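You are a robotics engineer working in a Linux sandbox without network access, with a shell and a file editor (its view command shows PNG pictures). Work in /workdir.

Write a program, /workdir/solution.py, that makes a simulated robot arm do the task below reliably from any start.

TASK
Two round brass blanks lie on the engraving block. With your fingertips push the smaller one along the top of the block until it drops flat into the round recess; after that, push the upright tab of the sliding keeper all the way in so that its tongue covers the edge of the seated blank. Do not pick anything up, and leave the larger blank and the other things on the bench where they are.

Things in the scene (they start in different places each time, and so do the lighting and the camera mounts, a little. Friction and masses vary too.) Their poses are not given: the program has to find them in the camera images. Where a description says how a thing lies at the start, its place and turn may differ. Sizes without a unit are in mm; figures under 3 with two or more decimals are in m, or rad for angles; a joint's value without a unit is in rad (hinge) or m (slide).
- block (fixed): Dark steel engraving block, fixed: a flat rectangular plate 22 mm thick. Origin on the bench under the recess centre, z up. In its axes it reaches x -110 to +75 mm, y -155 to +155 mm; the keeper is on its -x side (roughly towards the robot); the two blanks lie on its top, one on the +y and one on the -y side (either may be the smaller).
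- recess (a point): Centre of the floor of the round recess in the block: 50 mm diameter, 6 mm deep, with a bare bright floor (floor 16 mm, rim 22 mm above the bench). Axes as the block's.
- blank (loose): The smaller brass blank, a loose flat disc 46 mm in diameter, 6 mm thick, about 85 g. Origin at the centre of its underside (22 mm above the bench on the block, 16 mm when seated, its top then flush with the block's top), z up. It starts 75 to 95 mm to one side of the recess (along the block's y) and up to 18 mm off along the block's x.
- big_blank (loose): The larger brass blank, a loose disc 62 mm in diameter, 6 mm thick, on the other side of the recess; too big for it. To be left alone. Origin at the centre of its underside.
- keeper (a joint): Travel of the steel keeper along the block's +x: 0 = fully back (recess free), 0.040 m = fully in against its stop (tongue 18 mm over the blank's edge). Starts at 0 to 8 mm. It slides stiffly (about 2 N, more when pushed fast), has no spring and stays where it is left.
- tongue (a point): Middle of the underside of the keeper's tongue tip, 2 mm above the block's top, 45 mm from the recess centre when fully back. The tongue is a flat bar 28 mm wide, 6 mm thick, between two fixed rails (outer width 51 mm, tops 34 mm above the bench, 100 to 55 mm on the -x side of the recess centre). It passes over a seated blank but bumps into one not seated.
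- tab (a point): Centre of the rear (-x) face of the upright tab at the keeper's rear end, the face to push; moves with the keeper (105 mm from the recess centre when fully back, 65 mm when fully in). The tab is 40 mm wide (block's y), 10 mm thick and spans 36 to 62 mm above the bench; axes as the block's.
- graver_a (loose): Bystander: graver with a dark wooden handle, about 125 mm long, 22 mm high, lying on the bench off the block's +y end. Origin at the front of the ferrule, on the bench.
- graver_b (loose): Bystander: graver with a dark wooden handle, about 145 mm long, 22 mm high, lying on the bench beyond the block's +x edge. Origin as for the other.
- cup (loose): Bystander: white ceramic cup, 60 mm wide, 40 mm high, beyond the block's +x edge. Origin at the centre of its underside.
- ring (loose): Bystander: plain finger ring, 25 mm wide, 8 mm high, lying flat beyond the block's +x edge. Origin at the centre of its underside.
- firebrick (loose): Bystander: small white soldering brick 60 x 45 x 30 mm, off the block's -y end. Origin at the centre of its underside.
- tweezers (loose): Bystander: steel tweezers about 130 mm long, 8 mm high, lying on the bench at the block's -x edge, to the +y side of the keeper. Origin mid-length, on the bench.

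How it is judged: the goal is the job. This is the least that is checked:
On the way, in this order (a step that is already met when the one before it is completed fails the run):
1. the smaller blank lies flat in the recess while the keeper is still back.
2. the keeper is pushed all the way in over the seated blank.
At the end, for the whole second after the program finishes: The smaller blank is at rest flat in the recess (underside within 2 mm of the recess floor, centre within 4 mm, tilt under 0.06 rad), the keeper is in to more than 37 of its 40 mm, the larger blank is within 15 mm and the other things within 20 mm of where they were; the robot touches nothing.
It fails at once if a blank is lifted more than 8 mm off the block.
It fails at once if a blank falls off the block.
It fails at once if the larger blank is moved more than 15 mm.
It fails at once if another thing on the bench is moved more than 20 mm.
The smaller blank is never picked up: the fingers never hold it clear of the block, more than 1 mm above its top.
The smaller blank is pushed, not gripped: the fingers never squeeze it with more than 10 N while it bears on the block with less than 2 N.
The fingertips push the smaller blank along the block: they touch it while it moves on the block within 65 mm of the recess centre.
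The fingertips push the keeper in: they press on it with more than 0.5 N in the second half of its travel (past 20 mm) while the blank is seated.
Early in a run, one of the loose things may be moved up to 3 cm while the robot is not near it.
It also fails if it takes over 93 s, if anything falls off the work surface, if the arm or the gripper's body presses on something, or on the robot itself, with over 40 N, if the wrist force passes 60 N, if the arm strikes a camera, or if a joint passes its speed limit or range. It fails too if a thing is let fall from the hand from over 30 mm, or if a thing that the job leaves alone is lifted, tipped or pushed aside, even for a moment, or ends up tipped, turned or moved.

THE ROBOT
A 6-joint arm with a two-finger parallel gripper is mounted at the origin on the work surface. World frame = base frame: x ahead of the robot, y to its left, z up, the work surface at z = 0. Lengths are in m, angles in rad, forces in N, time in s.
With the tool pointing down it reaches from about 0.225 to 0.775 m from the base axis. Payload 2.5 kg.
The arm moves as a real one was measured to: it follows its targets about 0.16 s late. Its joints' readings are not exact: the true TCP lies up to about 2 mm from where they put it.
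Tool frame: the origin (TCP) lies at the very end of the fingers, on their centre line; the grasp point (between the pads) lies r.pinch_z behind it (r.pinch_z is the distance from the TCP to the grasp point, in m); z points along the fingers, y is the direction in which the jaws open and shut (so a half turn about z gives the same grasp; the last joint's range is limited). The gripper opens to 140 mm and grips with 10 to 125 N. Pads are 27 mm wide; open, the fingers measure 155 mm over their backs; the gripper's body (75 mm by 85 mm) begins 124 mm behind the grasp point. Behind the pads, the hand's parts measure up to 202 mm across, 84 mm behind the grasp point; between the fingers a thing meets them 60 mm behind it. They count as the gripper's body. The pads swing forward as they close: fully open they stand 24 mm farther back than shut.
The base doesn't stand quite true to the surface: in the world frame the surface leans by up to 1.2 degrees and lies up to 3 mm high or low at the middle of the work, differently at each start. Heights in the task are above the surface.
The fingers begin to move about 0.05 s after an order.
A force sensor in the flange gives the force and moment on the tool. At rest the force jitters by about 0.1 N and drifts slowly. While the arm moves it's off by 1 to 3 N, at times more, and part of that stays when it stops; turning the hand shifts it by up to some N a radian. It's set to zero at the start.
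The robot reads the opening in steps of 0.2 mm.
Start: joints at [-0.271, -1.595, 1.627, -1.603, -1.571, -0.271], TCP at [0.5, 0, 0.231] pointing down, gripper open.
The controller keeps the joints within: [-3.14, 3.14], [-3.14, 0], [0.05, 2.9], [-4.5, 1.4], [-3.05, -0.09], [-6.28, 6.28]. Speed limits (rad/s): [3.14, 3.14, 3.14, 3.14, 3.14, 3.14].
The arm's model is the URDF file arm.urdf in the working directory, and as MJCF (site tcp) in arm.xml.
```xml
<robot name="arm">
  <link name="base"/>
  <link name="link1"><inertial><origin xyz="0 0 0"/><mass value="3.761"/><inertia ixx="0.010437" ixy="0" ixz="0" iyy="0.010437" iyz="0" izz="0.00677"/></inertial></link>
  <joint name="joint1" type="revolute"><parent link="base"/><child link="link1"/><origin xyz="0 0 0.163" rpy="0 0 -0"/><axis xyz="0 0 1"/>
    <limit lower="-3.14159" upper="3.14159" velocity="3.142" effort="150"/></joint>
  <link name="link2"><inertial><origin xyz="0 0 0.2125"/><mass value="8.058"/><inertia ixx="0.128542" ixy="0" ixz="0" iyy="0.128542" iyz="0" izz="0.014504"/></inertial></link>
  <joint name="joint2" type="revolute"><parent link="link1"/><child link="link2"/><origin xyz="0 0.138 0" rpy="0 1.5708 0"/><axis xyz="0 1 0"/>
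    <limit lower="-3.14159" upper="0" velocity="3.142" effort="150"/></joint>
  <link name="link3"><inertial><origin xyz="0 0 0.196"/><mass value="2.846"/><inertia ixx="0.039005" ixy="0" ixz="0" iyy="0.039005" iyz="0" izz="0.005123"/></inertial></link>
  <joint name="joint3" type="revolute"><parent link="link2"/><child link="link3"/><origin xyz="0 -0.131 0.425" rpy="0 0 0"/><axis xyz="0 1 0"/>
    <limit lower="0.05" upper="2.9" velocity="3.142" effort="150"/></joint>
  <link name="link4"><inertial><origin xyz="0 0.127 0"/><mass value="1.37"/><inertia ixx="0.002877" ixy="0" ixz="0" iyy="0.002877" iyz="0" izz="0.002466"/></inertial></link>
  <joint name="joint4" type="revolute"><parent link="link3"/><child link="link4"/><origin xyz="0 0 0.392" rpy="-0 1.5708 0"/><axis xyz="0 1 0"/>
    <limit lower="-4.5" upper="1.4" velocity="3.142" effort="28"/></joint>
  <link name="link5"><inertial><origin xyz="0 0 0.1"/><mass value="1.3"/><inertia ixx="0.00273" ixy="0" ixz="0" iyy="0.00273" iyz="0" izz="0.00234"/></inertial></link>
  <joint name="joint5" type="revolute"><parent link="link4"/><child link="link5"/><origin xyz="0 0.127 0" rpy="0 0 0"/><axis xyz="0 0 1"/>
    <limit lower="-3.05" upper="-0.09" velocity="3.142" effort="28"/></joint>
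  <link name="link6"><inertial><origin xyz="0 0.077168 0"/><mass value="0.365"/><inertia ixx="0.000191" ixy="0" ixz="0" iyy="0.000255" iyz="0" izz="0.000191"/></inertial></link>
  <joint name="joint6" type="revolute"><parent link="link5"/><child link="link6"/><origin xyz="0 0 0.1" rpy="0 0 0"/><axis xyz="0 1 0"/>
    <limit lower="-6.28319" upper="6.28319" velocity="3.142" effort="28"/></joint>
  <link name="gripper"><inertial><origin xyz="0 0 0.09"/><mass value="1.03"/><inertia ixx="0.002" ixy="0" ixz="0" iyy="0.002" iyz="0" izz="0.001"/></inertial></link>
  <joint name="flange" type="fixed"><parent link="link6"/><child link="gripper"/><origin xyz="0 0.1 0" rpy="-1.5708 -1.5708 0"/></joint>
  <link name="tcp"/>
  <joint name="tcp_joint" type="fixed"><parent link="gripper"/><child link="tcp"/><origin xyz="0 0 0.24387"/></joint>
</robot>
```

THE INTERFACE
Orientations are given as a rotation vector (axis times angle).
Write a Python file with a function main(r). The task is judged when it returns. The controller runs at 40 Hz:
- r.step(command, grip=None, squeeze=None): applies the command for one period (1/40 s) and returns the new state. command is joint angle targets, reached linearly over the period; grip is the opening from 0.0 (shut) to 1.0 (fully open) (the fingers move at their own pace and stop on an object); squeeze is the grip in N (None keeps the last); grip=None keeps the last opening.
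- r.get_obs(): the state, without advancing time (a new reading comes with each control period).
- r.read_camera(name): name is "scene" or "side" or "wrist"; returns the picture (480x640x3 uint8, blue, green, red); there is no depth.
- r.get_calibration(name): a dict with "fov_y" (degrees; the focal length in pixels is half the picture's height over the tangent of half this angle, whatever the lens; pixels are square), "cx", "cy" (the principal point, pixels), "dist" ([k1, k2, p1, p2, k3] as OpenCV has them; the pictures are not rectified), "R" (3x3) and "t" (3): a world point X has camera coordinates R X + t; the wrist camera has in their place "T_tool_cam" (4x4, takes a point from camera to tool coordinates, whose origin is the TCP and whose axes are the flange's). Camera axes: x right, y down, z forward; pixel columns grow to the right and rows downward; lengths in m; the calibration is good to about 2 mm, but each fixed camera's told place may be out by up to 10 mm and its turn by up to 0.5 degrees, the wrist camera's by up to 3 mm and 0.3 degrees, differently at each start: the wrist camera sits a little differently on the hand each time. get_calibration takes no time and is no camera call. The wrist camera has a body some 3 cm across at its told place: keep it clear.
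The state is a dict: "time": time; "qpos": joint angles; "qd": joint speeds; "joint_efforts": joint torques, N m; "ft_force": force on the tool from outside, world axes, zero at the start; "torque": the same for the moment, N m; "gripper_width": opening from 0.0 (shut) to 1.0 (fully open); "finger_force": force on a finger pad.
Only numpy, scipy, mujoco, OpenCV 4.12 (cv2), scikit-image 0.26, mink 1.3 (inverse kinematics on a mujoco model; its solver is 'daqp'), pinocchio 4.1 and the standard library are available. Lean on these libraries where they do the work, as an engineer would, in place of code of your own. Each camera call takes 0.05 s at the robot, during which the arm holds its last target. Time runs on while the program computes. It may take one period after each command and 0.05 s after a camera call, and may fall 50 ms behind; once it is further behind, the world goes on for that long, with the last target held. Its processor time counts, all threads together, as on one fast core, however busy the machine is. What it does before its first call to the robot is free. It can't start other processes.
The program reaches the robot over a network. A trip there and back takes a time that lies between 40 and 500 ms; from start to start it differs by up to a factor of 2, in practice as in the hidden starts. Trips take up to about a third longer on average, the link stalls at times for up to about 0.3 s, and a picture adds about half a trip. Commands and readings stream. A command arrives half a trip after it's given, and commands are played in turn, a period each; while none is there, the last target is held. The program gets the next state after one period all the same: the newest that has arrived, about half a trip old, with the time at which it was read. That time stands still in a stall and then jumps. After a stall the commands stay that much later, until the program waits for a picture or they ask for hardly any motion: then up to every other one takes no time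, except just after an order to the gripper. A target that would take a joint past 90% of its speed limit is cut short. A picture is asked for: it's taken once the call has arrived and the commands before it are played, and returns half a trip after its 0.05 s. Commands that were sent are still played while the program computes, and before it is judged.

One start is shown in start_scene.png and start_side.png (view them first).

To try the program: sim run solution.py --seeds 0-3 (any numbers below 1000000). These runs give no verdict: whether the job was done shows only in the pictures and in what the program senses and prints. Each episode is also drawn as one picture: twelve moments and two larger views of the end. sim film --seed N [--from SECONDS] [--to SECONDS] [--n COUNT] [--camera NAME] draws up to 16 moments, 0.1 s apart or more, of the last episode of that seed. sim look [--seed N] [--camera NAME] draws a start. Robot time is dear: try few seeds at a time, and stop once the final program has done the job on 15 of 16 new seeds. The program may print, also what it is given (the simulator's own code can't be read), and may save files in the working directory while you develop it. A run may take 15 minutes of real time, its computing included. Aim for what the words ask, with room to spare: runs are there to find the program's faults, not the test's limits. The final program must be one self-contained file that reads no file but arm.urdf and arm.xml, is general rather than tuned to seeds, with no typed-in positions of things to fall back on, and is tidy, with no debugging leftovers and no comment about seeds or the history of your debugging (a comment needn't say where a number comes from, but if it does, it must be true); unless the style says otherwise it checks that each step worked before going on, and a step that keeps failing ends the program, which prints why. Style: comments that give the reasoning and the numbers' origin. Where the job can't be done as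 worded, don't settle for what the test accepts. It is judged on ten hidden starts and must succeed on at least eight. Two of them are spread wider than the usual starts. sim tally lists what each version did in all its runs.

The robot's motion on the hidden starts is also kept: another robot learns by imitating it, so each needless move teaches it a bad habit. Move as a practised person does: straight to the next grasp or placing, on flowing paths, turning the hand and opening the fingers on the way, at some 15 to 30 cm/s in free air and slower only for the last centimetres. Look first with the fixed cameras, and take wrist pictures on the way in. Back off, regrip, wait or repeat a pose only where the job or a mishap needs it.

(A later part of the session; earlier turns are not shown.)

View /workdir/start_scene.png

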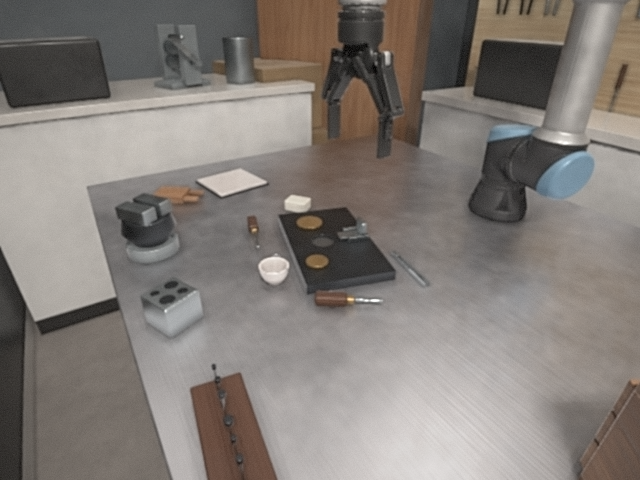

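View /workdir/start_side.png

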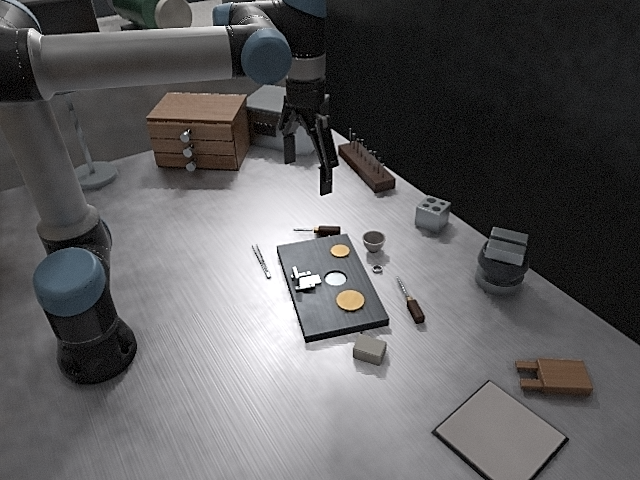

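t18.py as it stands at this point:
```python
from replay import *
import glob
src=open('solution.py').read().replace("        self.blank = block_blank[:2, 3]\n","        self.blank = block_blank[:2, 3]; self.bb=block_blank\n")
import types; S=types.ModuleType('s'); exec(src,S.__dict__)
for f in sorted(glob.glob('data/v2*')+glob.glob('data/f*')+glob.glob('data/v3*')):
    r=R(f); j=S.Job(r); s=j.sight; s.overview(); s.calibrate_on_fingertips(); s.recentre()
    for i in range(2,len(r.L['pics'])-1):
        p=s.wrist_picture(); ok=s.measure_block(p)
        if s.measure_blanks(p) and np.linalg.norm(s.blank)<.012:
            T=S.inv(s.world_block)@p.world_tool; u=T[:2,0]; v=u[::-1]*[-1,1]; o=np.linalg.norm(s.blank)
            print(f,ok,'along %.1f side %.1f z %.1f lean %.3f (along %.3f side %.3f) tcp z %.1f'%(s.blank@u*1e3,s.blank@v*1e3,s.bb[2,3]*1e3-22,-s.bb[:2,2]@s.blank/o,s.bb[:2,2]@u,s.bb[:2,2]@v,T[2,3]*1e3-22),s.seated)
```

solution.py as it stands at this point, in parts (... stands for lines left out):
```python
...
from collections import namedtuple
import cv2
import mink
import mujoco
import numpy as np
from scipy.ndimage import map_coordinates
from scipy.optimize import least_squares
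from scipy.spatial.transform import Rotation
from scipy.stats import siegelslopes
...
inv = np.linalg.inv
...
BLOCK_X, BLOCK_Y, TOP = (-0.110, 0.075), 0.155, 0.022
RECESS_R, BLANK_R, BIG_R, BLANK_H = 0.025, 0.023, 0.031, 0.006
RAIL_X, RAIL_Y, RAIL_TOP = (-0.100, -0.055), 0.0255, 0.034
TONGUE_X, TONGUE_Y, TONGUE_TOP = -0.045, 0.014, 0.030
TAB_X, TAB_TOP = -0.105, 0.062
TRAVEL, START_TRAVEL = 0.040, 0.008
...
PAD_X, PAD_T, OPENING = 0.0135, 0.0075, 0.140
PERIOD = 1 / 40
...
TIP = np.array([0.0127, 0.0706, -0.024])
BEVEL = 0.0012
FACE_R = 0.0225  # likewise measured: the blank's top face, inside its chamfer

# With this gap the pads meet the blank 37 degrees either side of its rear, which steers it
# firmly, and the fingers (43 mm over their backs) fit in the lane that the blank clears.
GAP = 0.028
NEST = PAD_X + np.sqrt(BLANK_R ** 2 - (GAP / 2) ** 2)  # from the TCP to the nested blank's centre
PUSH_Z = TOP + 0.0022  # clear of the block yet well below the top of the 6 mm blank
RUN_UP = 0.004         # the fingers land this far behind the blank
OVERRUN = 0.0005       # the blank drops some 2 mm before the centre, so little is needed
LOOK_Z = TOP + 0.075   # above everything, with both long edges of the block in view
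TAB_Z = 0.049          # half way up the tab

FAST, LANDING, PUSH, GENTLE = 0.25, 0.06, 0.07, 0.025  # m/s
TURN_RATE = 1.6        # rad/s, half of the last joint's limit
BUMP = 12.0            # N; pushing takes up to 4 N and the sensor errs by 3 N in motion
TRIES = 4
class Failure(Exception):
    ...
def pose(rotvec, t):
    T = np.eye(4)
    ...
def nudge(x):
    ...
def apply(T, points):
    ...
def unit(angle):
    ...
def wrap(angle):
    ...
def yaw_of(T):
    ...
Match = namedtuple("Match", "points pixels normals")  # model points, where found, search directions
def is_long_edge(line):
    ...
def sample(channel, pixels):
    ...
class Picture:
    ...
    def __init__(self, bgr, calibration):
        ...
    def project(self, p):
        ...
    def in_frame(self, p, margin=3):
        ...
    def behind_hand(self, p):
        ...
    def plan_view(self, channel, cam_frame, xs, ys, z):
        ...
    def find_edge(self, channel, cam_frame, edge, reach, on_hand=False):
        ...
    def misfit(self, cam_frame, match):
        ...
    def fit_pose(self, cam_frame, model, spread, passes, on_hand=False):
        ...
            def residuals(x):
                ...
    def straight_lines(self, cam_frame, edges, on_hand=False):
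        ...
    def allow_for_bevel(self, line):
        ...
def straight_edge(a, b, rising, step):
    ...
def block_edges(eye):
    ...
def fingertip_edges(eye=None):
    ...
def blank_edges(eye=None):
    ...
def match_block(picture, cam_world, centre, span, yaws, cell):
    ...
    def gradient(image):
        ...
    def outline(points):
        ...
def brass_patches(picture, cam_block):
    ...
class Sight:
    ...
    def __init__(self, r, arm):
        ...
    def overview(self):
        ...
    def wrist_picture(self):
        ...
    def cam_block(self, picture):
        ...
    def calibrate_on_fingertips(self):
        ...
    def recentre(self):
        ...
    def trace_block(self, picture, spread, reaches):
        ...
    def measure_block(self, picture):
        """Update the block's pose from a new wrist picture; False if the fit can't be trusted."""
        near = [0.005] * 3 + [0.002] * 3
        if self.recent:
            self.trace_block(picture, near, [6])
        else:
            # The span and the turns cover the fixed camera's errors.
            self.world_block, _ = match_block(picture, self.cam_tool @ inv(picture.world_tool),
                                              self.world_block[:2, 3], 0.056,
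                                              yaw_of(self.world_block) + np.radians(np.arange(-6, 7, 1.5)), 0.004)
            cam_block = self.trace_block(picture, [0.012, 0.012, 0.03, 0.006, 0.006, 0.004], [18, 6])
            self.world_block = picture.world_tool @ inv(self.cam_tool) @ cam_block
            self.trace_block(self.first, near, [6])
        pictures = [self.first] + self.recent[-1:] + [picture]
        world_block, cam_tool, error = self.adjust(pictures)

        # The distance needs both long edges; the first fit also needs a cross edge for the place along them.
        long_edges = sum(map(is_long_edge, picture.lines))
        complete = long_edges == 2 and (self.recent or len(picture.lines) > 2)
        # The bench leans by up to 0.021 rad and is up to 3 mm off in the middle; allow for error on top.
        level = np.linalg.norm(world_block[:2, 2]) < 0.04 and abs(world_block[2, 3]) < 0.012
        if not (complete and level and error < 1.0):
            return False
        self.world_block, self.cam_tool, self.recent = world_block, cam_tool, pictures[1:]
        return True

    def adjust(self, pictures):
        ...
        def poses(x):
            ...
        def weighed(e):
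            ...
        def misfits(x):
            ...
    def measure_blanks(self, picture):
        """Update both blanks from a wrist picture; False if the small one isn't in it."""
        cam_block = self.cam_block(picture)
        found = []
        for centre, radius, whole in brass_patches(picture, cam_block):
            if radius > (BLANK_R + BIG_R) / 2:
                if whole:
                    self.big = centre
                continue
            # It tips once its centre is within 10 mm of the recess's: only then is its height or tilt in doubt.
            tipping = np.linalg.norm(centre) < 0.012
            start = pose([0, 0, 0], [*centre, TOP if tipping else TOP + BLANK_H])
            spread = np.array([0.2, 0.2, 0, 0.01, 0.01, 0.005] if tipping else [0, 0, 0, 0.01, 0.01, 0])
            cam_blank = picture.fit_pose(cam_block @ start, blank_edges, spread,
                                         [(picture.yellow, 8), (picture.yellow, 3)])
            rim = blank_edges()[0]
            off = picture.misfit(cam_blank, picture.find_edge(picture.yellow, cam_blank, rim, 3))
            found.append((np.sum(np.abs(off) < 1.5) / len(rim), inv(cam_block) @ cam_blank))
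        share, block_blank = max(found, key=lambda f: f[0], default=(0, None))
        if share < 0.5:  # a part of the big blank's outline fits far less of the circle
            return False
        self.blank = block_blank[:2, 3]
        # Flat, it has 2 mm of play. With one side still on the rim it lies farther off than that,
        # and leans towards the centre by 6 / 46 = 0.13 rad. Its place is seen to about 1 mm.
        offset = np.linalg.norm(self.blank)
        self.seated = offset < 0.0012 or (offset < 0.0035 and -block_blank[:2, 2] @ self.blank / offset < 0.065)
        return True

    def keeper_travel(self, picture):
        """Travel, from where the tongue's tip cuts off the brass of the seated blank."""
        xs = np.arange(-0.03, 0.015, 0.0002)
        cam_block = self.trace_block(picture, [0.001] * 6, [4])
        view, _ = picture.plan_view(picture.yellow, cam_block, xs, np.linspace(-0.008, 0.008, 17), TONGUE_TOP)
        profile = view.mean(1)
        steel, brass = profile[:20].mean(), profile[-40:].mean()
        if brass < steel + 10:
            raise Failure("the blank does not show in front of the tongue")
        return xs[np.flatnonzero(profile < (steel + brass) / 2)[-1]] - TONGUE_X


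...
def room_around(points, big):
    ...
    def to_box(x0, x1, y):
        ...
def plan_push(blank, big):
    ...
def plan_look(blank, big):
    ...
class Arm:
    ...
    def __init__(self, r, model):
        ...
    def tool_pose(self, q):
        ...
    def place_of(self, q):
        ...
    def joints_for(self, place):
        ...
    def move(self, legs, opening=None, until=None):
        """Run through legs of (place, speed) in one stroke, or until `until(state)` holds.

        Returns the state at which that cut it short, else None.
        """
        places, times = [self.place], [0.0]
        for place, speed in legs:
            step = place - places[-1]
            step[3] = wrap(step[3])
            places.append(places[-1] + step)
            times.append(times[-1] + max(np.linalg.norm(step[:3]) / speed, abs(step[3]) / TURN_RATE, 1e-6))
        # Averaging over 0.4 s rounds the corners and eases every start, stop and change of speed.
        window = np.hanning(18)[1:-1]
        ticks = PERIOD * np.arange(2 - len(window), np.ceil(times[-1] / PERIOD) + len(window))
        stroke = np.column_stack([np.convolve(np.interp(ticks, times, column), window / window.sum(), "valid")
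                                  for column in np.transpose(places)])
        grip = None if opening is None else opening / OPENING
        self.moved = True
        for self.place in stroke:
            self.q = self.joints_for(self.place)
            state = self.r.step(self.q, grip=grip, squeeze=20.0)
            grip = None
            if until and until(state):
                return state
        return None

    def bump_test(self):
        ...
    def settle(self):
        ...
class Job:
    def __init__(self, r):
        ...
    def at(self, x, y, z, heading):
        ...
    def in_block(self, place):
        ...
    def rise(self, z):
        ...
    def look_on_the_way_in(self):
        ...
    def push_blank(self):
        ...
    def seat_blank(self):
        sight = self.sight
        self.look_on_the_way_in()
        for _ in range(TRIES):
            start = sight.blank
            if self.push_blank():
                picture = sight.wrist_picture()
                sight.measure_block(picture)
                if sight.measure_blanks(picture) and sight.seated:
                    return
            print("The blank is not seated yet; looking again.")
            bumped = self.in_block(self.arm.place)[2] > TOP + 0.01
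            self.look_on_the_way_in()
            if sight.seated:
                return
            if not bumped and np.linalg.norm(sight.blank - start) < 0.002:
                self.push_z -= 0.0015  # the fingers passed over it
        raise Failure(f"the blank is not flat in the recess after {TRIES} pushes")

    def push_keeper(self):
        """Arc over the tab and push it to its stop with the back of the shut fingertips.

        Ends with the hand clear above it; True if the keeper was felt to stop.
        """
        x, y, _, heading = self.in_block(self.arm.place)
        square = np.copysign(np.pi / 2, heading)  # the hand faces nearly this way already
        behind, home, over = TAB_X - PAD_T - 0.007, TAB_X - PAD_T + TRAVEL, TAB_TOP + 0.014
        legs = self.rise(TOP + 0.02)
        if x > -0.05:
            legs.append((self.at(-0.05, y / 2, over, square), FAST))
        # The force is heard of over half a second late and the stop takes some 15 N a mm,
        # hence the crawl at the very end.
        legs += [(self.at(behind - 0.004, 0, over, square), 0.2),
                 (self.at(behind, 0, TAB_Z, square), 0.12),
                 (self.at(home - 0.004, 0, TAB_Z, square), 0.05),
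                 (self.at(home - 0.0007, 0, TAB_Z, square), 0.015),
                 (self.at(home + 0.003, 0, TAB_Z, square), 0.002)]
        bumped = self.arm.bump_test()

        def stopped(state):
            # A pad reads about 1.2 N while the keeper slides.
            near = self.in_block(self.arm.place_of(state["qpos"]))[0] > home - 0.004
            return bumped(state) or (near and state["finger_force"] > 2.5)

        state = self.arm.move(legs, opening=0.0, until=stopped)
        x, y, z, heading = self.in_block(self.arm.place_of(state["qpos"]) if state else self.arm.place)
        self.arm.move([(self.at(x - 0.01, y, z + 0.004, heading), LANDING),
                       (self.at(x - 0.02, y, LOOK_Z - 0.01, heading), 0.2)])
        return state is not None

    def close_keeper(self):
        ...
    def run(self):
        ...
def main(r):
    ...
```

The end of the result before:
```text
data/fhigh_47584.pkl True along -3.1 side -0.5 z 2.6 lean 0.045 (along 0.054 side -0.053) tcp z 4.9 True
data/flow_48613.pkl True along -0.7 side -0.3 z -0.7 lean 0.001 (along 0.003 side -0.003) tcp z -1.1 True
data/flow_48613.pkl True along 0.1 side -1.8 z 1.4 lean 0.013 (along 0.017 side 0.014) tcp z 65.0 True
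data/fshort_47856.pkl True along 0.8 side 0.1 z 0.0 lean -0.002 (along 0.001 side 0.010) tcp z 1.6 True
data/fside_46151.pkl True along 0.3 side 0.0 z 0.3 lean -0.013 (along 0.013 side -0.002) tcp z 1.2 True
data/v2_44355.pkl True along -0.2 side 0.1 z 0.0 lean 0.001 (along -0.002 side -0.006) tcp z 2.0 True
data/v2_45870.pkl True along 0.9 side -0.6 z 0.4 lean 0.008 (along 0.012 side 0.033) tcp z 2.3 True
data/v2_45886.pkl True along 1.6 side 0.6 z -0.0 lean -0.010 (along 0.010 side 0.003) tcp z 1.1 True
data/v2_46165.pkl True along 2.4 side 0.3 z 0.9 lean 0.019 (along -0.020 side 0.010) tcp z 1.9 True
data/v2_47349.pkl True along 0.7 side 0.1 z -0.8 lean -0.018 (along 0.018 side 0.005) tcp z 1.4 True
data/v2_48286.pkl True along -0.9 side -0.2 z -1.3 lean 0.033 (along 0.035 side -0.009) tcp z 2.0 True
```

```bash
cd /workdir; python3 - <<'EOF'
s=open('solution.py').read()
def rep(a,b):
    global s
    assert s.count(a)==1,a
    s=s.replace(a,b)
def between(a,b,new):
    global s
    i=s.index(a); j=s.index(b,i); s=s[:i]+new+s[j:]
between("        # Flat, it has 2 mm","        return True","""        # Flat, it has 2 mm of play and is flush; with a side still on the rim it is farther off
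        # and that side stands up to 6 mm proud. Its place is seen to 1 mm, its height to 2 mm.
        offset = np.linalg.norm(self.blank)
        proud = block_blank[2, 3] + BLANK_R * np.linalg.norm(block_blank[:2, 2]) - TOP
        self.seated = offset < 0.0012 or (offset < 0.003 and proud < 0.0025)
""")
rep("""PUSH_Z = TOP + 0.0022  # clear of the block yet well below the top of the 6 mm blank
""","""# The fingertips must clear the block yet catch the 6 mm blank as it sinks. Checked by touch,
# the pictures put the block's top about 0.5 mm too high, give or take 1 mm.
PUSH_Z = TOP + 0.0018
""")
rep("""        grip = None if opening is None else opening / OPENING
        self.moved = True
        for self.place in stroke:
            self.q = self.joints_for(self.place)
            state = self.r.step(self.q, grip=grip, squeeze=20.0)
            grip = None
""","""        self.moved = True
        for tick, self.place in enumerate(stroke):
            self.q = self.joints_for(self.place)
            # The pads swing forward as they close, so they wait 0.5 s for the hand to get clear.
            grip = opening / OPENING if opening is not None and tick == 20 else None
            state = self.r.step(self.q, grip=grip, squeeze=20.0)  # firm enough to stay shut on the tab
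""")
rep("""                self.push_z -= 0.0015  # the fingers passed over it
""","""                self.push_z = max(self.push_z - 0.0015, TOP)  # the fingers passed over it
""")
rep("""            if not bumped and np.linalg.norm(sight.blank - start) < 0.002:
""","""            if pushed and (np.linalg.norm(sight.blank - start) < 0.002 or np.linalg.norm(sight.blank) < 0.012):
""")
rep("# the fingers passed over it","# the fingers went over it")
rep("""            if self.push_blank():
""","""            pushed = self.push_blank()
            if pushed:
""")
rep("""            bumped = self.in_block(self.arm.place)[2] > TOP + 0.01
""","")
between("        x, y, z, heading = self.in_block(self.arm.place_of(state","        return state is not None","""        held = self.arm.place_of(state["qpos"]) if state else self.arm.place
        x, y, z, heading = self.in_block(held)
        back = 0.01 if x < TAB_X + TRAVEL else 0.0  # off the tab, if that is where the fingers are
        self.arm.move([(held, FAST),
                       (self.at(x - back, y, z + 0.004, heading), LANDING),
                       (self.at(x - 2 * back, y, LOOK_Z - 0.01, heading), 0.2)])
""")
rep("""            raise Failure("the blank does not show in front of the tongue")
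""","""            return 0.0  # no brass in front of the tongue: nothing shows that it is in
""")
open('solution.py','w').write(s)
EOF
python3 t18.py | awk '{print $1,$NF}'; cat solution.py
```

```text
data/fhigh_47584.pkl False
data/flow_48613.pkl True
data/flow_48613.pkl True
data/fshort_47856.pkl True
data/fside_46151.pkl True
data/v2_44355.pkl True
data/v2_45870.pkl True
data/v2_45886.pkl True
data/v2_46165.pkl True
data/v2_47349.pkl True
data/v2_48286.pkl True
"""Push the smaller brass blank into the recess, then push the keeper over it.

The fingers, a little apart, form a notch in which the round blank centres itself, so the
blank goes where the hand goes and the whole push can be one smooth stroke. That needs the
block's pose to about a millimetre relative to the fingertips. It comes from the wrist
camera, whose own mounting error is measured on the fingertips in the same pictures.

Lengths are in m and angles in rad. A 4x4 matrix named a_b takes b's coordinates to a's.
"""
from collections import namedtuple

import cv2
import mink
import mujoco
import numpy as np
from scipy.ndimage import map_coordinates
from scipy.optimize import least_squares
from scipy.spatial.transform import Rotation
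from scipy.stats import siegelslopes

cv2.setNumThreads(1)  # all threads count as processor time, so more of them gain nothing
inv = np.linalg.inv

# Sizes from the task description, in the block's axes.
BLOCK_X, BLOCK_Y, TOP = (-0.110, 0.075), 0.155, 0.022
RECESS_R, BLANK_R, BIG_R, BLANK_H = 0.025, 0.023, 0.031, 0.006
RAIL_X, RAIL_Y, RAIL_TOP = (-0.100, -0.055), 0.0255, 0.034
TONGUE_X, TONGUE_Y, TONGUE_TOP = -0.045, 0.014, 0.030
TAB_X, TAB_TOP = -0.105, 0.062
TRAVEL, START_TRAVEL = 0.040, 0.008
# The hand, from the robot's description: half a pad's width, its thickness, full opening.
PAD_X, PAD_T, OPENING = 0.0135, 0.0075, 0.140
PERIOD = 1 / 40

# Measured in wrist pictures: the front inner corner of an open pad's end in the tool's axes
# (a little short of the nominal pad), and the bevel on the block's two long edges.
TIP = np.array([0.0127, 0.0706, -0.024])
BEVEL = 0.0012
FACE_R = 0.0225  # likewise measured: the blank's top face, inside its chamfer

# With this gap the pads meet the blank 37 degrees either side of its rear, which steers it
# firmly, and the fingers (43 mm over their backs) fit in the lane that the blank clears.
GAP = 0.028
NEST = PAD_X + np.sqrt(BLANK_R ** 2 - (GAP / 2) ** 2)  # from the TCP to the nested blank's centre
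# The fingertips must clear the block yet catch the 6 mm blank as it sinks. Checked by touch,
# the pictures put the block's top about 0.5 mm too high, give or take 1 mm.
PUSH_Z = TOP + 0.0018
RUN_UP = 0.004         # the fingers land this far behind the blank
OVERRUN = 0.0005       # the blank drops some 2 mm before the centre, so little is needed
LOOK_Z = TOP + 0.075   # above everything, with both long edges of the block in view
TAB_Z = 0.049          # half way up the tab

FAST, LANDING, PUSH, GENTLE = 0.25, 0.06, 0.07, 0.025  # m/s
TURN_RATE = 1.6        # rad/s, half of the last joint's limit
BUMP = 12.0            # N; pushing takes up to 4 N and the sensor errs by 3 N in motion
TRIES = 4


class Failure(Exception):
    """The job cannot go on; the message says why."""


def pose(rotvec, t):
    T = np.eye(4)
    T[:3, :3], T[:3, 3] = Rotation.from_rotvec(rotvec).as_matrix(), t
    return T


def nudge(x):
    """The pose given by a rotation vector and a shift in one array."""
    return pose(x[:3], x[3:6])


def apply(T, points):
    return np.asarray(points) @ T[:3, :3].T + T[:3, 3]


def unit(angle):
    return np.stack([np.cos(angle), np.sin(angle)], -1)


def wrap(angle):
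    return (angle + np.pi) % (2 * np.pi) - np.pi


def yaw_of(T):
    return np.arctan2(T[1, 0], T[0, 0])


# ---------------------------------------------------------------- seeing

Match = namedtuple("Match", "points pixels normals")  # model points, where found, search directions


def is_long_edge(line):
    return np.ptp(line.points[:, 0]) == 0  # only those run along the block's y


def sample(channel, pixels):
    return map_coordinates(channel, [pixels[..., 1], pixels[..., 0]], order=1, mode="nearest")


class Picture:
    """One picture with its lens model. Points are given in the camera's axes."""

    def __init__(self, bgr, calibration):
        self.f = bgr.shape[0] / 2 / np.tan(np.radians(calibration["fov_y"]) / 2)
        self.centre = np.array([calibration["cx"], calibration["cy"]])
        self.dist = np.asarray(calibration["dist"], float)
        smooth = cv2.GaussianBlur(bgr.astype(np.float32), (0, 0), 0.8)
        blue, green, red = cv2.split(smooth)
        self.grey = (blue + green + red) / 3
        self.light = np.log(self.grey + 10) * 100  # per cent: the same in shade and in glare
        self.yellow = red - blue
        self.cam_tool = self.world_tool = self.opening = None  # set for wrist pictures
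        self.lines = []  # the block's edges, once matched

    def project(self, p):
        # cv2.projectPoints' model without its Jacobians, which would be most of a fit's time.
        x, y = p[..., 0] / p[..., 2], p[..., 1] / p[..., 2]
        k1, k2, p1, p2, k3 = self.dist
        rr = x * x + y * y
        k = 1 + rr * (k1 + rr * (k2 + rr * k3))
        return self.centre + self.f * np.stack([x * k + 2 * p1 * x * y + p2 * (rr + 2 * x * x),
                                                y * k + 2 * p2 * x * y + p1 * (rr + 2 * y * y)], -1)

    def in_frame(self, p, margin=3):
        px = self.project(p)
        ahead = np.hypot(p[..., 0], p[..., 1]) < 1.2 * p[..., 2]  # the lens model folds far out
        return ahead & ((px >= margin) & (px < np.array(self.grey.shape[::-1]) - margin)).all(-1)

    def behind_hand(self, p):
        if self.cam_tool is None:
            return np.zeros(p.shape[:-1], bool)
        # Where each line of sight crosses the plane of the pads' front edges.
        tool_cam = inv(self.cam_tool)
        eye, ray = tool_cam[:3, 3], p @ tool_cam[:3, :3].T
        hit = eye + ray * ((PAD_X - eye[0]) / np.minimum(ray[..., :1], -1e-6))
        side, back = np.abs(hit[..., 1]), -hit[..., 2]
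        flare = 0.6 * np.maximum(back - 0.02, 0)  # the linkage widens behind the pads
        tip = -TIP[2] * (self.opening / OPENING) ** 2
        return (back > tip - 0.003) & (side < self.opening / 2 + PAD_T + 0.005 + flare)

    def plan_view(self, channel, cam_frame, xs, ys, z):
        """The channel resampled on a level grid of some frame, and where that is valid."""
        p = apply(cam_frame, np.dstack(np.broadcast_arrays(xs[:, None], ys, z)))
        view = cv2.remap(channel, self.project(p).astype(np.float32), None, cv2.INTER_LINEAR,
                         borderMode=cv2.BORDER_REPLICATE)
        return view, self.in_frame(p) & ~self.behind_hand(p)

    def find_edge(self, channel, cam_frame, edge, reach, on_hand=False):
        """Search up to `reach` pixels across a model edge for the channel's steepest rise.

        An edge is rows of (point, tangent, direction of the rise) in some frame.
        """
        points, tangent, rising = edge.transpose(1, 0, 2)
        p = apply(cam_frame, points)
        px = self.project(p)
        along = self.project(apply(cam_frame, points + 1e-3 * tangent)) - px
        along /= np.linalg.norm(along, axis=1, keepdims=True)
        across = self.project(apply(cam_frame, points + 1e-3 * rising)) - px
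        normal = along[:, ::-1] * [1, -1]
        normal *= np.sign((normal * across).sum(1, keepdims=True))
        s = np.arange(-reach - 1, reach + 1.1, 0.5)
        profile = sample(channel, px[:, None, None] + s[:, None, None] * normal[:, None, None]
                         + np.array([-1.5, 0, 1.5])[:, None] * along[:, None, None]).mean(2)
        slope = profile[:, 2:] - profile[:, :-2]
        k = slope[:, 1:-1].argmax(1) + 1
        a, b, c = (slope[np.arange(len(k)), k + i] for i in (-1, 0, 1))
        shift = s[k + 1] + 0.25 * (a - c) / np.minimum(a - 2 * b + c, -1e-6)  # parabola's peak
        ok = (b > 2) & (b >= a) & (b >= c) & self.in_frame(p, reach + 2)  # 2: above the noise
        if not on_hand:
            ok &= ~self.behind_hand(p)
        return Match(points[ok], (px + shift[:, None] * normal)[ok], normal[ok])

    def misfit(self, cam_frame, match):
        """Pixels by which each model point lies off the edge that was found for it."""
        return ((self.project(apply(cam_frame, match.points)) - match.pixels) * match.normals).sum(1)

    def fit_pose(self, cam_frame, model, spread, passes, on_hand=False):
        """Move a frame until its model edges lie on the picture's, ignoring stray matches.

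        `model` lists the edges to be seen from an eye point, `spread` is how far the frame's
        three turns and three shifts may be off, `passes` holds (channel, reach) from wide to narrow.
        """
        x = np.zeros(6)
        for channel, reach in passes:
            now = cam_frame @ nudge(x * spread)
            match = self.find_edge(channel, now, np.concatenate(model(inv(now)[:3, 3])), reach, on_hand)

            def residuals(x):
                # Cauchy loss, written out because least_squares' own would weaken the prior too.
                e = self.misfit(cam_frame @ nudge(x * spread), match) / (reach / 5)
                return np.r_[np.sign(e) * np.sqrt(np.log1p(e * e)), x]

            x = least_squares(residuals, x, method="lm", ftol=1e-3).x
        return cam_frame @ nudge(x * spread)

    def straight_lines(self, cam_frame, edges, on_hand=False):
        """For each straight model edge in view, the matches that lie on one line."""
        lines = []
        for edge in edges:
            match = self.find_edge(self.grey, cam_frame, edge, 3, on_hand)
            if len(match.points) < 6:
                continue
            along, off = match.points @ edge[0, 1], self.misfit(cam_frame, match)
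            slope, intercept = siegelslopes(off, along)
            ok = np.abs(off - slope * along - intercept) < 0.45
            if ok.sum() >= 6:
                lines.append(Match(*(column[ok] for column in match)))
        return lines

    def allow_for_bevel(self, line):
        """A long edge's bevel is mostly dark, and the rise is at its foot. Where it catches
        the light it shows as a bright ridge, and the rise is at its top instead."""
        if not is_long_edge(line):
            return line
        top, inner, outer, bench = (sample(self.grey, line.pixels + d * line.normals)
                                    for d in (-4.5, -1.8, 1.3, 3.5))  # the bevel is 2 pixels wide
        if np.median(outer - bench) < max(np.median(top - inner), 0):
            return line
        return line._replace(points=line.points + BEVEL * np.array([-np.sign(line.points[0, 0]), 0, 1]))


def straight_edge(a, b, rising, step):
    a, b = np.array(a, float), np.array(b, float)
    length = np.linalg.norm(b - a)
    points = np.linspace(a, b, int(length / step) + 1)
    return np.stack(np.broadcast_arrays(points, (b - a) / length, np.array(rising, float)), 1)


def block_edges(eye):
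    """The top edges of the block, rails and tongue that are outlines as seen from `eye`.

    An edge whose side face shows is left out: that face mirrors the bench and confuses it.
    The ends are trimmed to keep clear of corners and of the tab.
    """
    (x0, x1), trim = BLOCK_X, 0.005
    edges = []
    for x, s in ((x0, -1), (x1, 1)):
        if s * (eye[0] - x) < 0:
            z = TOP - BEVEL
            edges.append(straight_edge((x, trim - BLOCK_Y, z), (x, BLOCK_Y - trim, z), (s, 0, 0), 0.004))
        for y, xa, xb, z, rising, step in (
                (BLOCK_Y, x0 + trim, x1 - trim, TOP, s, 0.003),
                (RAIL_Y, RAIL_X[0] + 0.015, RAIL_X[1] - 0.002, RAIL_TOP, -s, 0.0015),
                (TONGUE_Y, RAIL_X[1] + 0.002, TONGUE_X - 0.001, TONGUE_TOP, -s, 0.001)):
            if s * eye[1] < y - 0.015:
                edges.append(straight_edge((xa, s * y, z), (xb, s * y, z), (0, rising, 0), step))
    return edges


def fingertip_edges(eye=None):
    """The front and inner edges of the open pads' ends, in the tool's axes."""
    edges = []
    for s in (-1, 1):
        x, y, z = TIP * [1, s, 1]
        edges.append(straight_edge((x, y + s * 0.001, z), (x, y + s * 0.0045, z), (0, 0, 1), 0.0004))
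        edges.append(straight_edge((0.003 - x, y, z), (x - 0.002, y, z), (0, -s, 0), 0.001))
    return edges


def blank_edges(eye=None):
    """The outline of the small blank's top face, about its centre."""
    out = np.c_[unit(np.linspace(0, 2 * np.pi, 72, endpoint=False)), np.zeros(72)]
    return [np.stack([FACE_R * out, np.cross(out, [0, 0, 1]), -out], 1)]


def match_block(picture, cam_world, centre, span, yaws, cell):
    """Rough pose of the block: the best match of its outline in a plan view near `centre`."""
    def gradient(image):
        return np.dstack([cv2.Scharr(image, cv2.CV_32F, 1, 0), cv2.Scharr(image, cv2.CV_32F, 0, 1)]) / 32

    half = int(0.22 / cell)  # the template holds the block at any turn
    steps = cell * np.arange(-half - int(span / cell), half + int(span / cell) + 1)
    xs, ys = centre[0] + steps, centre[1] + steps
    view, valid = picture.plan_view(cv2.GaussianBlur(picture.light, (0, 0), 1.2), cam_world, xs, ys, TOP)
    seen = gradient(view) * valid[..., None]
    seen /= np.linalg.norm(seen, axis=2, keepdims=True) + 20  # so that glare can't outvote shape
    eye = inv(cam_world)[:3, 3]
    foot = (eye[:2] - centre) * TOP / eye[2]  # where the block's foot appears, relative to its top

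    def outline(points):
        return cv2.convexHull(np.round((points[:, ::-1] / cell + half) * 16).astype(np.int32))

    found = []
    for yaw in yaws:
        R = pose([0, 0, yaw], 0)[:2, :2]
        top = np.array([(x, y) for x in BLOCK_X for y in (-BLOCK_Y, BLOCK_Y)]) @ R.T
        keeper = np.array([(x, y) for x in RAIL_X for y in (-RAIL_Y, RAIL_Y)]) @ R.T
        model = np.full((2 * half + 1,) * 2, 255, np.uint8)
        cv2.fillConvexPoly(model, outline(np.vstack([top, top + foot])), 100, cv2.LINE_AA, 4)  # grey sides
        cv2.fillConvexPoly(model, outline(top), 0, cv2.LINE_AA, 4)
        cv2.fillConvexPoly(model, outline(keeper), 255, cv2.LINE_AA, 4)
        cv2.circle(model, (half * 16,) * 2, int(RECESS_R / cell * 16), 255, -1, cv2.LINE_AA, 4)
        model = gradient(cv2.GaussianBlur(model.astype(np.float32), (0, 0), 1.0))
        scores = cv2.matchTemplate(seen, model, cv2.TM_CCORR) / np.linalg.norm(model, axis=2).sum()
        _, score, _, (j, i) = cv2.minMaxLoc(scores)
        found.append((score, xs[i + half], ys[j + half], yaw))
    score, x, y, yaw = max(found)
    return pose([0, 0, yaw], [x, y, 0]), score


def brass_patches(picture, cam_block):
    """(centre, radius by area, wholly in view) of the brass patches on the block, largest first."""
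    cell = 0.0015
    xs, ys = np.arange(*BLOCK_X, cell), np.arange(-BLOCK_Y, BLOCK_Y, cell)
    tint, valid = picture.plan_view(picture.yellow / (picture.grey + 10), cam_block, xs, ys, TOP + BLANK_H)
    brass = ((tint > 0.28) & valid).astype(np.uint8)  # brass measures about 0.5, steel 0
    count, labels, stats, centres = cv2.connectedComponentsWithStats(brass)
< truncated lines 322-468 >
...8), (picture.yellow, 3)])
            rim = blank_edges()[0]
            off = picture.misfit(cam_blank, picture.find_edge(picture.yellow, cam_blank, rim, 3))
            found.append((np.sum(np.abs(off) < 1.5) / len(rim), inv(cam_block) @ cam_blank))
        share, block_blank = max(found, key=lambda f: f[0], default=(0, None))
        if share < 0.5:  # a part of the big blank's outline fits far less of the circle
            return False
        self.blank = block_blank[:2, 3]
        # Flat, it has 2 mm of play and is flush; with a side still on the rim it is farther off
        # and that side stands up to 6 mm proud. Its place is seen to 1 mm, its height to 2 mm.
        offset = np.linalg.norm(self.blank)
        proud = block_blank[2, 3] + BLANK_R * np.linalg.norm(block_blank[:2, 2]) - TOP
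        self.seated = offset < 0.0012 or (offset < 0.003 and proud < 0.0025)
        return True

    def keeper_travel(self, picture):
        """Travel, from where the tongue's tip cuts off the brass of the seated blank."""
        xs = np.arange(-0.03, 0.015, 0.0002)
        cam_block = self.trace_block(picture, [0.001] * 6, [4])
        view, _ = picture.plan_view(picture.yellow, cam_block, xs, np.linspace(-0.008, 0.008, 17), TONGUE_TOP)
        profile = view.mean(1)
        steel, brass = profile[:20].mean(), profile[-40:].mean()
        if brass < steel + 10:
            return 0.0  # no brass in front of the tongue: nothing shows that it is in
        return xs[np.flatnonzero(profile < (steel + brass) / 2)[-1]] - TONGUE_X


# ---------------------------------------------------------------- planning

def room_around(points, big):
    """Distance from points on the block to the keeper (at its farthest start) or the big blank."""
    def to_box(x0, x1, y):
        return np.linalg.norm(np.maximum(np.abs(points - [(x0 + x1) / 2, 0]) - [(x1 - x0) / 2, y], 0), axis=-1)

    return np.minimum.reduce([to_box(TAB_X, RAIL_X[1], RAIL_Y),
                              to_box(RAIL_X[1], TONGUE_X + START_TRAVEL, TONGUE_Y),
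                              np.linalg.norm(points - big, axis=-1) - BIG_R])


def plan_push(blank, big):
    """The straightest clear stroke into the recess, as rows of the TCP's (x, y, heading),
    and the room that it leaves."""
    length, direct = np.linalg.norm(blank), np.arctan2(-blank[1], -blank[0])
    offsets = np.radians(np.arange(-80, 81, 8))
    first, last = (direct + a.reshape(-1, 1) for a in np.meshgrid(offsets, offsets))
    # The blank's candidate paths: cubic Bezier curves with these first and last directions.
    s = np.linspace(0, 1, 17)[:, None]
    p1, p2 = blank + unit(first) * length / 3, -unit(last) * length / 3
    path = (1 - s) ** 3 * blank + 3 * s * (1 - s) ** 2 * p1 + 3 * s ** 2 * (1 - s) * p2
    velocity = (1 - s) ** 2 * (p1 - blank) + 2 * s * (1 - s) * (p2 - p1) - s ** 2 * p2
    heading = direct + wrap(np.arctan2(velocity[..., 1], velocity[..., 0]) - direct)
    tcp = path - NEST * unit(heading)
    tcp = np.concatenate([tcp[:, :1] - RUN_UP * unit(first), tcp, tcp[:, -1:] + OVERRUN * unit(last)], 1)
    heading = np.hstack([first, heading, last])
    pads = np.stack([tcp + x * unit(heading) + y * unit(heading + np.pi / 2)
                     for x in np.linspace(-PAD_X, PAD_X, 4)
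                     for y in np.outer([-1, 1], [GAP / 2, GAP / 2 + PAD_T]).ravel()], 2)

    to_edge = np.minimum.reduce([path[..., 0] - BLOCK_X[0], BLOCK_X[1] - path[..., 0],
                                 BLOCK_Y - np.abs(path[..., 1])])
    room = np.minimum.reduce([(room_around(path[:, 1:], big) - BLANK_R).min(1),
                              room_around(pads, big).min((1, 2)),
                              to_edge.min(1) - 0.005])
    # The brick and the cup stand higher than the fingertips, off the block's -y end and +x edge.
    # In the pictures they keep about 2 cm away, so the fingers should not stick out that far.
    overhang = np.maximum(-BLOCK_Y - pads[..., 1], pads[..., 0] - BLOCK_X[1]).max((1, 2))
    # Least turning wins, but a millimetre short of 4 mm of room counts as a radian.
    cost = (np.abs(np.diff(heading)).sum(1) + 1000 * np.maximum(0.004 - room, 0)
            + 200 * np.maximum(overhang - 0.015, 0))
    best = cost.argmin()
    return np.c_[tcp[best], heading[best]], room[best]


def plan_look(blank, big):
    """The TCP's (x, y, heading) nearest the start of the push that gives a good view.

    Both long edges of the block must show, and its near end beside the fingers, which
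    fixes its lean: so the hand faces roughly along the block, from near that end.
    """
    x, y, heading = plan_push(blank, big)[0][0]
    side = np.copysign(1, blank[1])
    along = -side * np.pi / 2
    y = side * np.clip(0.125, side * y, side * blank[1] + 0.09)  # and the blank stays in view
    return np.clip(x, -0.07, 0.05), y, along + np.clip(wrap(heading - along), -0.65, 0.65)


# ---------------------------------------------------------------- moving

class Arm:
    """Smooth strokes of the downward-pointing hand. A place is (x, y, z, yaw) in the world."""

    def __init__(self, r, model):
        self.r = r
        self.ik = mink.Configuration(model)
        self.task = mink.FrameTask("tcp", "site", position_cost=1.0, orientation_cost=0.3)
        self.q = np.array(r.get_obs()["qpos"])
        self.place = self.place_of(self.q)
        self.moved = False

    def tool_pose(self, q):
        self.ik.update(np.asarray(q))
        return self.ik.get_transform_frame_to_world("tcp", "site").as_matrix()

    def place_of(self, q):
        T = self.tool_pose(q)
        return np.r_[T[:3, 3], yaw_of(T)]

    def joints_for(self, place):
        self.task.set_target(mink.SE3.from_matrix(pose([0, 0, place[3]], place[:3]) @ np.diag([1.0, -1, -1, 1])))
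        self.ik.update(self.q)
        for _ in range(2):  # from the last target, two Newton steps leave only microns
            self.ik.integrate_inplace(mink.solve_ik(self.ik, [self.task], 1.0, "daqp", damping=1e-8), 1.0)
        if np.linalg.norm(self.task.compute_error(self.ik)) > 1e-3:
            raise Failure("the place is out of the arm's reach")
        return self.ik.q

    def move(self, legs, opening=None, until=None):
        """Run through legs of (place, speed) in one stroke, or until `until(state)` holds.

        Returns the state at which that cut it short, else None.
        """
        places, times = [self.place], [0.0]
        for place, speed in legs:
            step = place - places[-1]
            step[3] = wrap(step[3])
            places.append(places[-1] + step)
            times.append(times[-1] + max(np.linalg.norm(step[:3]) / speed, abs(step[3]) / TURN_RATE, 1e-6))
        # Averaging over 0.4 s rounds the corners and eases every start, stop and change of speed.
        window = np.hanning(18)[1:-1]
        ticks = PERIOD * np.arange(2 - len(window), np.ceil(times[-1] / PERIOD) + len(window))
        stroke = np.column_stack([np.convolve(np.interp(ticks, times, column), window / window.sum(), "valid")
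                                  for column in np.transpose(places)])
        self.moved = True
        for tick, self.place in enumerate(stroke):
            self.q = self.joints_for(self.place)
            # The pads swing forward as they close, so they wait 0.5 s for the hand to get clear.
            grip = opening / OPENING if opening is not None and tick == 20 else None
            state = self.r.step(self.q, grip=grip, squeeze=20.0)  # firm enough to stay shut on the tab
            if until and until(state):
                return state
        return None

    def bump_test(self):
        """A test for `move`: has the force risen well above what it is now?"""
        rest = np.array(self.r.get_obs()["ft_force"])
        return lambda state: np.linalg.norm(state["ft_force"] - rest) > BUMP

    def settle(self):
        """Let the arm, which runs 0.16 s behind its targets, come to rest for a picture."""
        if self.moved:
            for _ in range(11):
                self.r.step(self.q)
        self.moved = False


# ---------------------------------------------------------------- the job

class Job:
    def __init__(self, r):
        self.arm = Arm(r, mujoco.MjModel.from_xml_path("arm.xml"))
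        self.sight = Sight(r, self.arm)
        self.push_z = PUSH_Z

    def at(self, x, y, z, heading):
        """A place given in the block's axes."""
        block = self.sight.world_block
        return np.r_[apply(block, [x, y, z]), yaw_of(block) + heading]

    def in_block(self, place):
        """A place as (x, y, z, heading) in the block's axes."""
        block = self.sight.world_block
        return np.r_[apply(inv(block), place[:3]), wrap(place[3] - yaw_of(block))]

    def rise(self, z):
        """The leg that takes the fingers straight up to z, if they are lower."""
        x, y, now, heading = self.in_block(self.arm.place)
        return [(self.at(x, y, z, heading), 0.15)] if now < z else []

    def look_on_the_way_in(self):
        """Stop above and behind the blank, facing the recess, and measure the block and the blank."""
        for extra in (0, 0.04, 0.08):  # if that fails, a view from higher and farther back holds more
            x, y, heading = plan_look(self.sight.blank, self.sight.big)
            x, y = [x, y] - extra / 2 * unit(heading)
            z = LOOK_Z + extra
            legs = [(self.at(x, y, z, heading), 0.08)]
            if self.arm.place[2] > z + 0.03:  # end slowly, the turn done, so the arm is soon at rest
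                legs.insert(0, (self.at(x, y, z + 0.015, heading), FAST))
            self.arm.move(self.rise(TAB_TOP + 0.01) + legs, opening=GAP)
            picture = self.sight.wrist_picture()
            if self.sight.measure_block(picture) and self.sight.measure_blanks(picture):
                return
        raise Failure("the wrist camera cannot make out the block and the small blank")

    def push_blank(self):
        """Land behind the blank and push it to the recess; False if the fingers bumped into something."""
        stroke, room = plan_push(self.sight.blank, self.sight.big)
        if room < 0.0005:
            raise Failure("there is no clear way to push the blank into the recess")
        x, y, heading = stroke[0]
        legs = [(self.at(x, y, TAB_TOP + 0.005, heading), FAST),  # straight down from the tab's height
                (self.at(x, y, TOP + 0.02, heading), FAST),
                (self.at(x, y, self.push_z, heading), LANDING)]
        for i, (x, y, heading) in enumerate(stroke[1:]):
            # Gently on meeting the blank, and while it tips in.
            gently = i == 0 or np.linalg.norm([x, y] + NEST * unit(heading)) < 0.008
            legs.append((self.at(x, y, self.push_z, heading), GENTLE if gently else PUSH))
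        bump = self.arm.move(legs, until=self.arm.bump_test())
        if bump:
            # The targets have run on meanwhile: go back to where the hand was held up, then up.
            held = self.arm.place_of(bump["qpos"])
            self.arm.move([(held, FAST), (held + [0, 0, 0.02, 0], 0.15)])
            if abs(self.in_block(held)[2] - self.push_z) < 0.003 and bump["ft_force"][2] > BUMP / 2:
                self.push_z += 0.0015  # it was the block's top
        return not bump

    def seat_blank(self):
        sight = self.sight
        self.look_on_the_way_in()
        for _ in range(TRIES):
            start = sight.blank
            pushed = self.push_blank()
            if pushed:
                picture = sight.wrist_picture()
                sight.measure_block(picture)
                if sight.measure_blanks(picture) and sight.seated:
                    return
            print("The blank is not seated yet; looking again.")
            self.look_on_the_way_in()
            if sight.seated:
                return
            if pushed and (np.linalg.norm(sight.blank - start) < 0.002 or np.linalg.norm(sight.blank) < 0.012):
                self.push_z = max(self.push_z - 0.0015, TOP)  # the fingers went over it
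        raise Failure(f"the blank is not flat in the recess after {TRIES} pushes")

    def push_keeper(self):
        """Arc over the tab and push it to its stop with the back of the shut fingertips.

        Ends with the hand clear above it; True if the keeper was felt to stop.
        """
        x, y, _, heading = self.in_block(self.arm.place)
        square = np.copysign(np.pi / 2, heading)  # the hand faces nearly this way already
        behind, home, over = TAB_X - PAD_T - 0.007, TAB_X - PAD_T + TRAVEL, TAB_TOP + 0.014
        legs = self.rise(TOP + 0.02)
        if x > -0.05:
            legs.append((self.at(-0.05, y / 2, over, square), FAST))
        # The force is heard of over half a second late and the stop takes some 15 N a mm,
        # hence the crawl at the very end.
        legs += [(self.at(behind - 0.004, 0, over, square), 0.2),
                 (self.at(behind, 0, TAB_Z, square), 0.12),
                 (self.at(home - 0.004, 0, TAB_Z, square), 0.05),
                 (self.at(home - 0.0007, 0, TAB_Z, square), 0.015),
                 (self.at(home + 0.003, 0, TAB_Z, square), 0.002)]
        bumped = self.arm.bump_test()

        def stopped(state):
            # A pad reads about 1.2 N while the keeper slides.
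            near = self.in_block(self.arm.place_of(state["qpos"]))[0] > home - 0.004
            return bumped(state) or (near and state["finger_force"] > 2.5)

        state = self.arm.move(legs, opening=0.0, until=stopped)
        held = self.arm.place_of(state["qpos"]) if state else self.arm.place
        x, y, z, heading = self.in_block(held)
        back = 0.01 if x < TAB_X + TRAVEL else 0.0  # off the tab, if that is where the fingers are
        self.arm.move([(held, FAST),
                       (self.at(x - back, y, z + 0.004, heading), LANDING),
                       (self.at(x - 2 * back, y, LOOK_Z - 0.01, heading), 0.2)])
        return state is not None

    def close_keeper(self):
        for _ in range(TRIES):
            felt = self.push_keeper()
            travel = self.sight.keeper_travel(self.sight.wrist_picture())
            # The picture tells the travel to about 1 mm; having felt the stop leaves less doubt.
            if travel > TRAVEL - (0.002 if felt else 0.001):
                return travel
            print(f"The keeper is only {travel * 1000:.1f} mm in.")
        raise Failure(f"the keeper is not at its stop after {TRIES} pushes")

    def run(self):
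        self.sight.overview()
        self.sight.calibrate_on_fingertips()
        self.sight.recentre()
        self.seat_blank()
        travel = self.close_keeper()
        print(f"Done: blank seated {np.linalg.norm(self.sight.blank) * 1000:.1f} mm off centre, "
              f"keeper {travel * 1000:.1f} mm in.")


def main(r):
    try:
        Job(r).run()
    except Failure as failure:
        print("Stopped:", failure)
```

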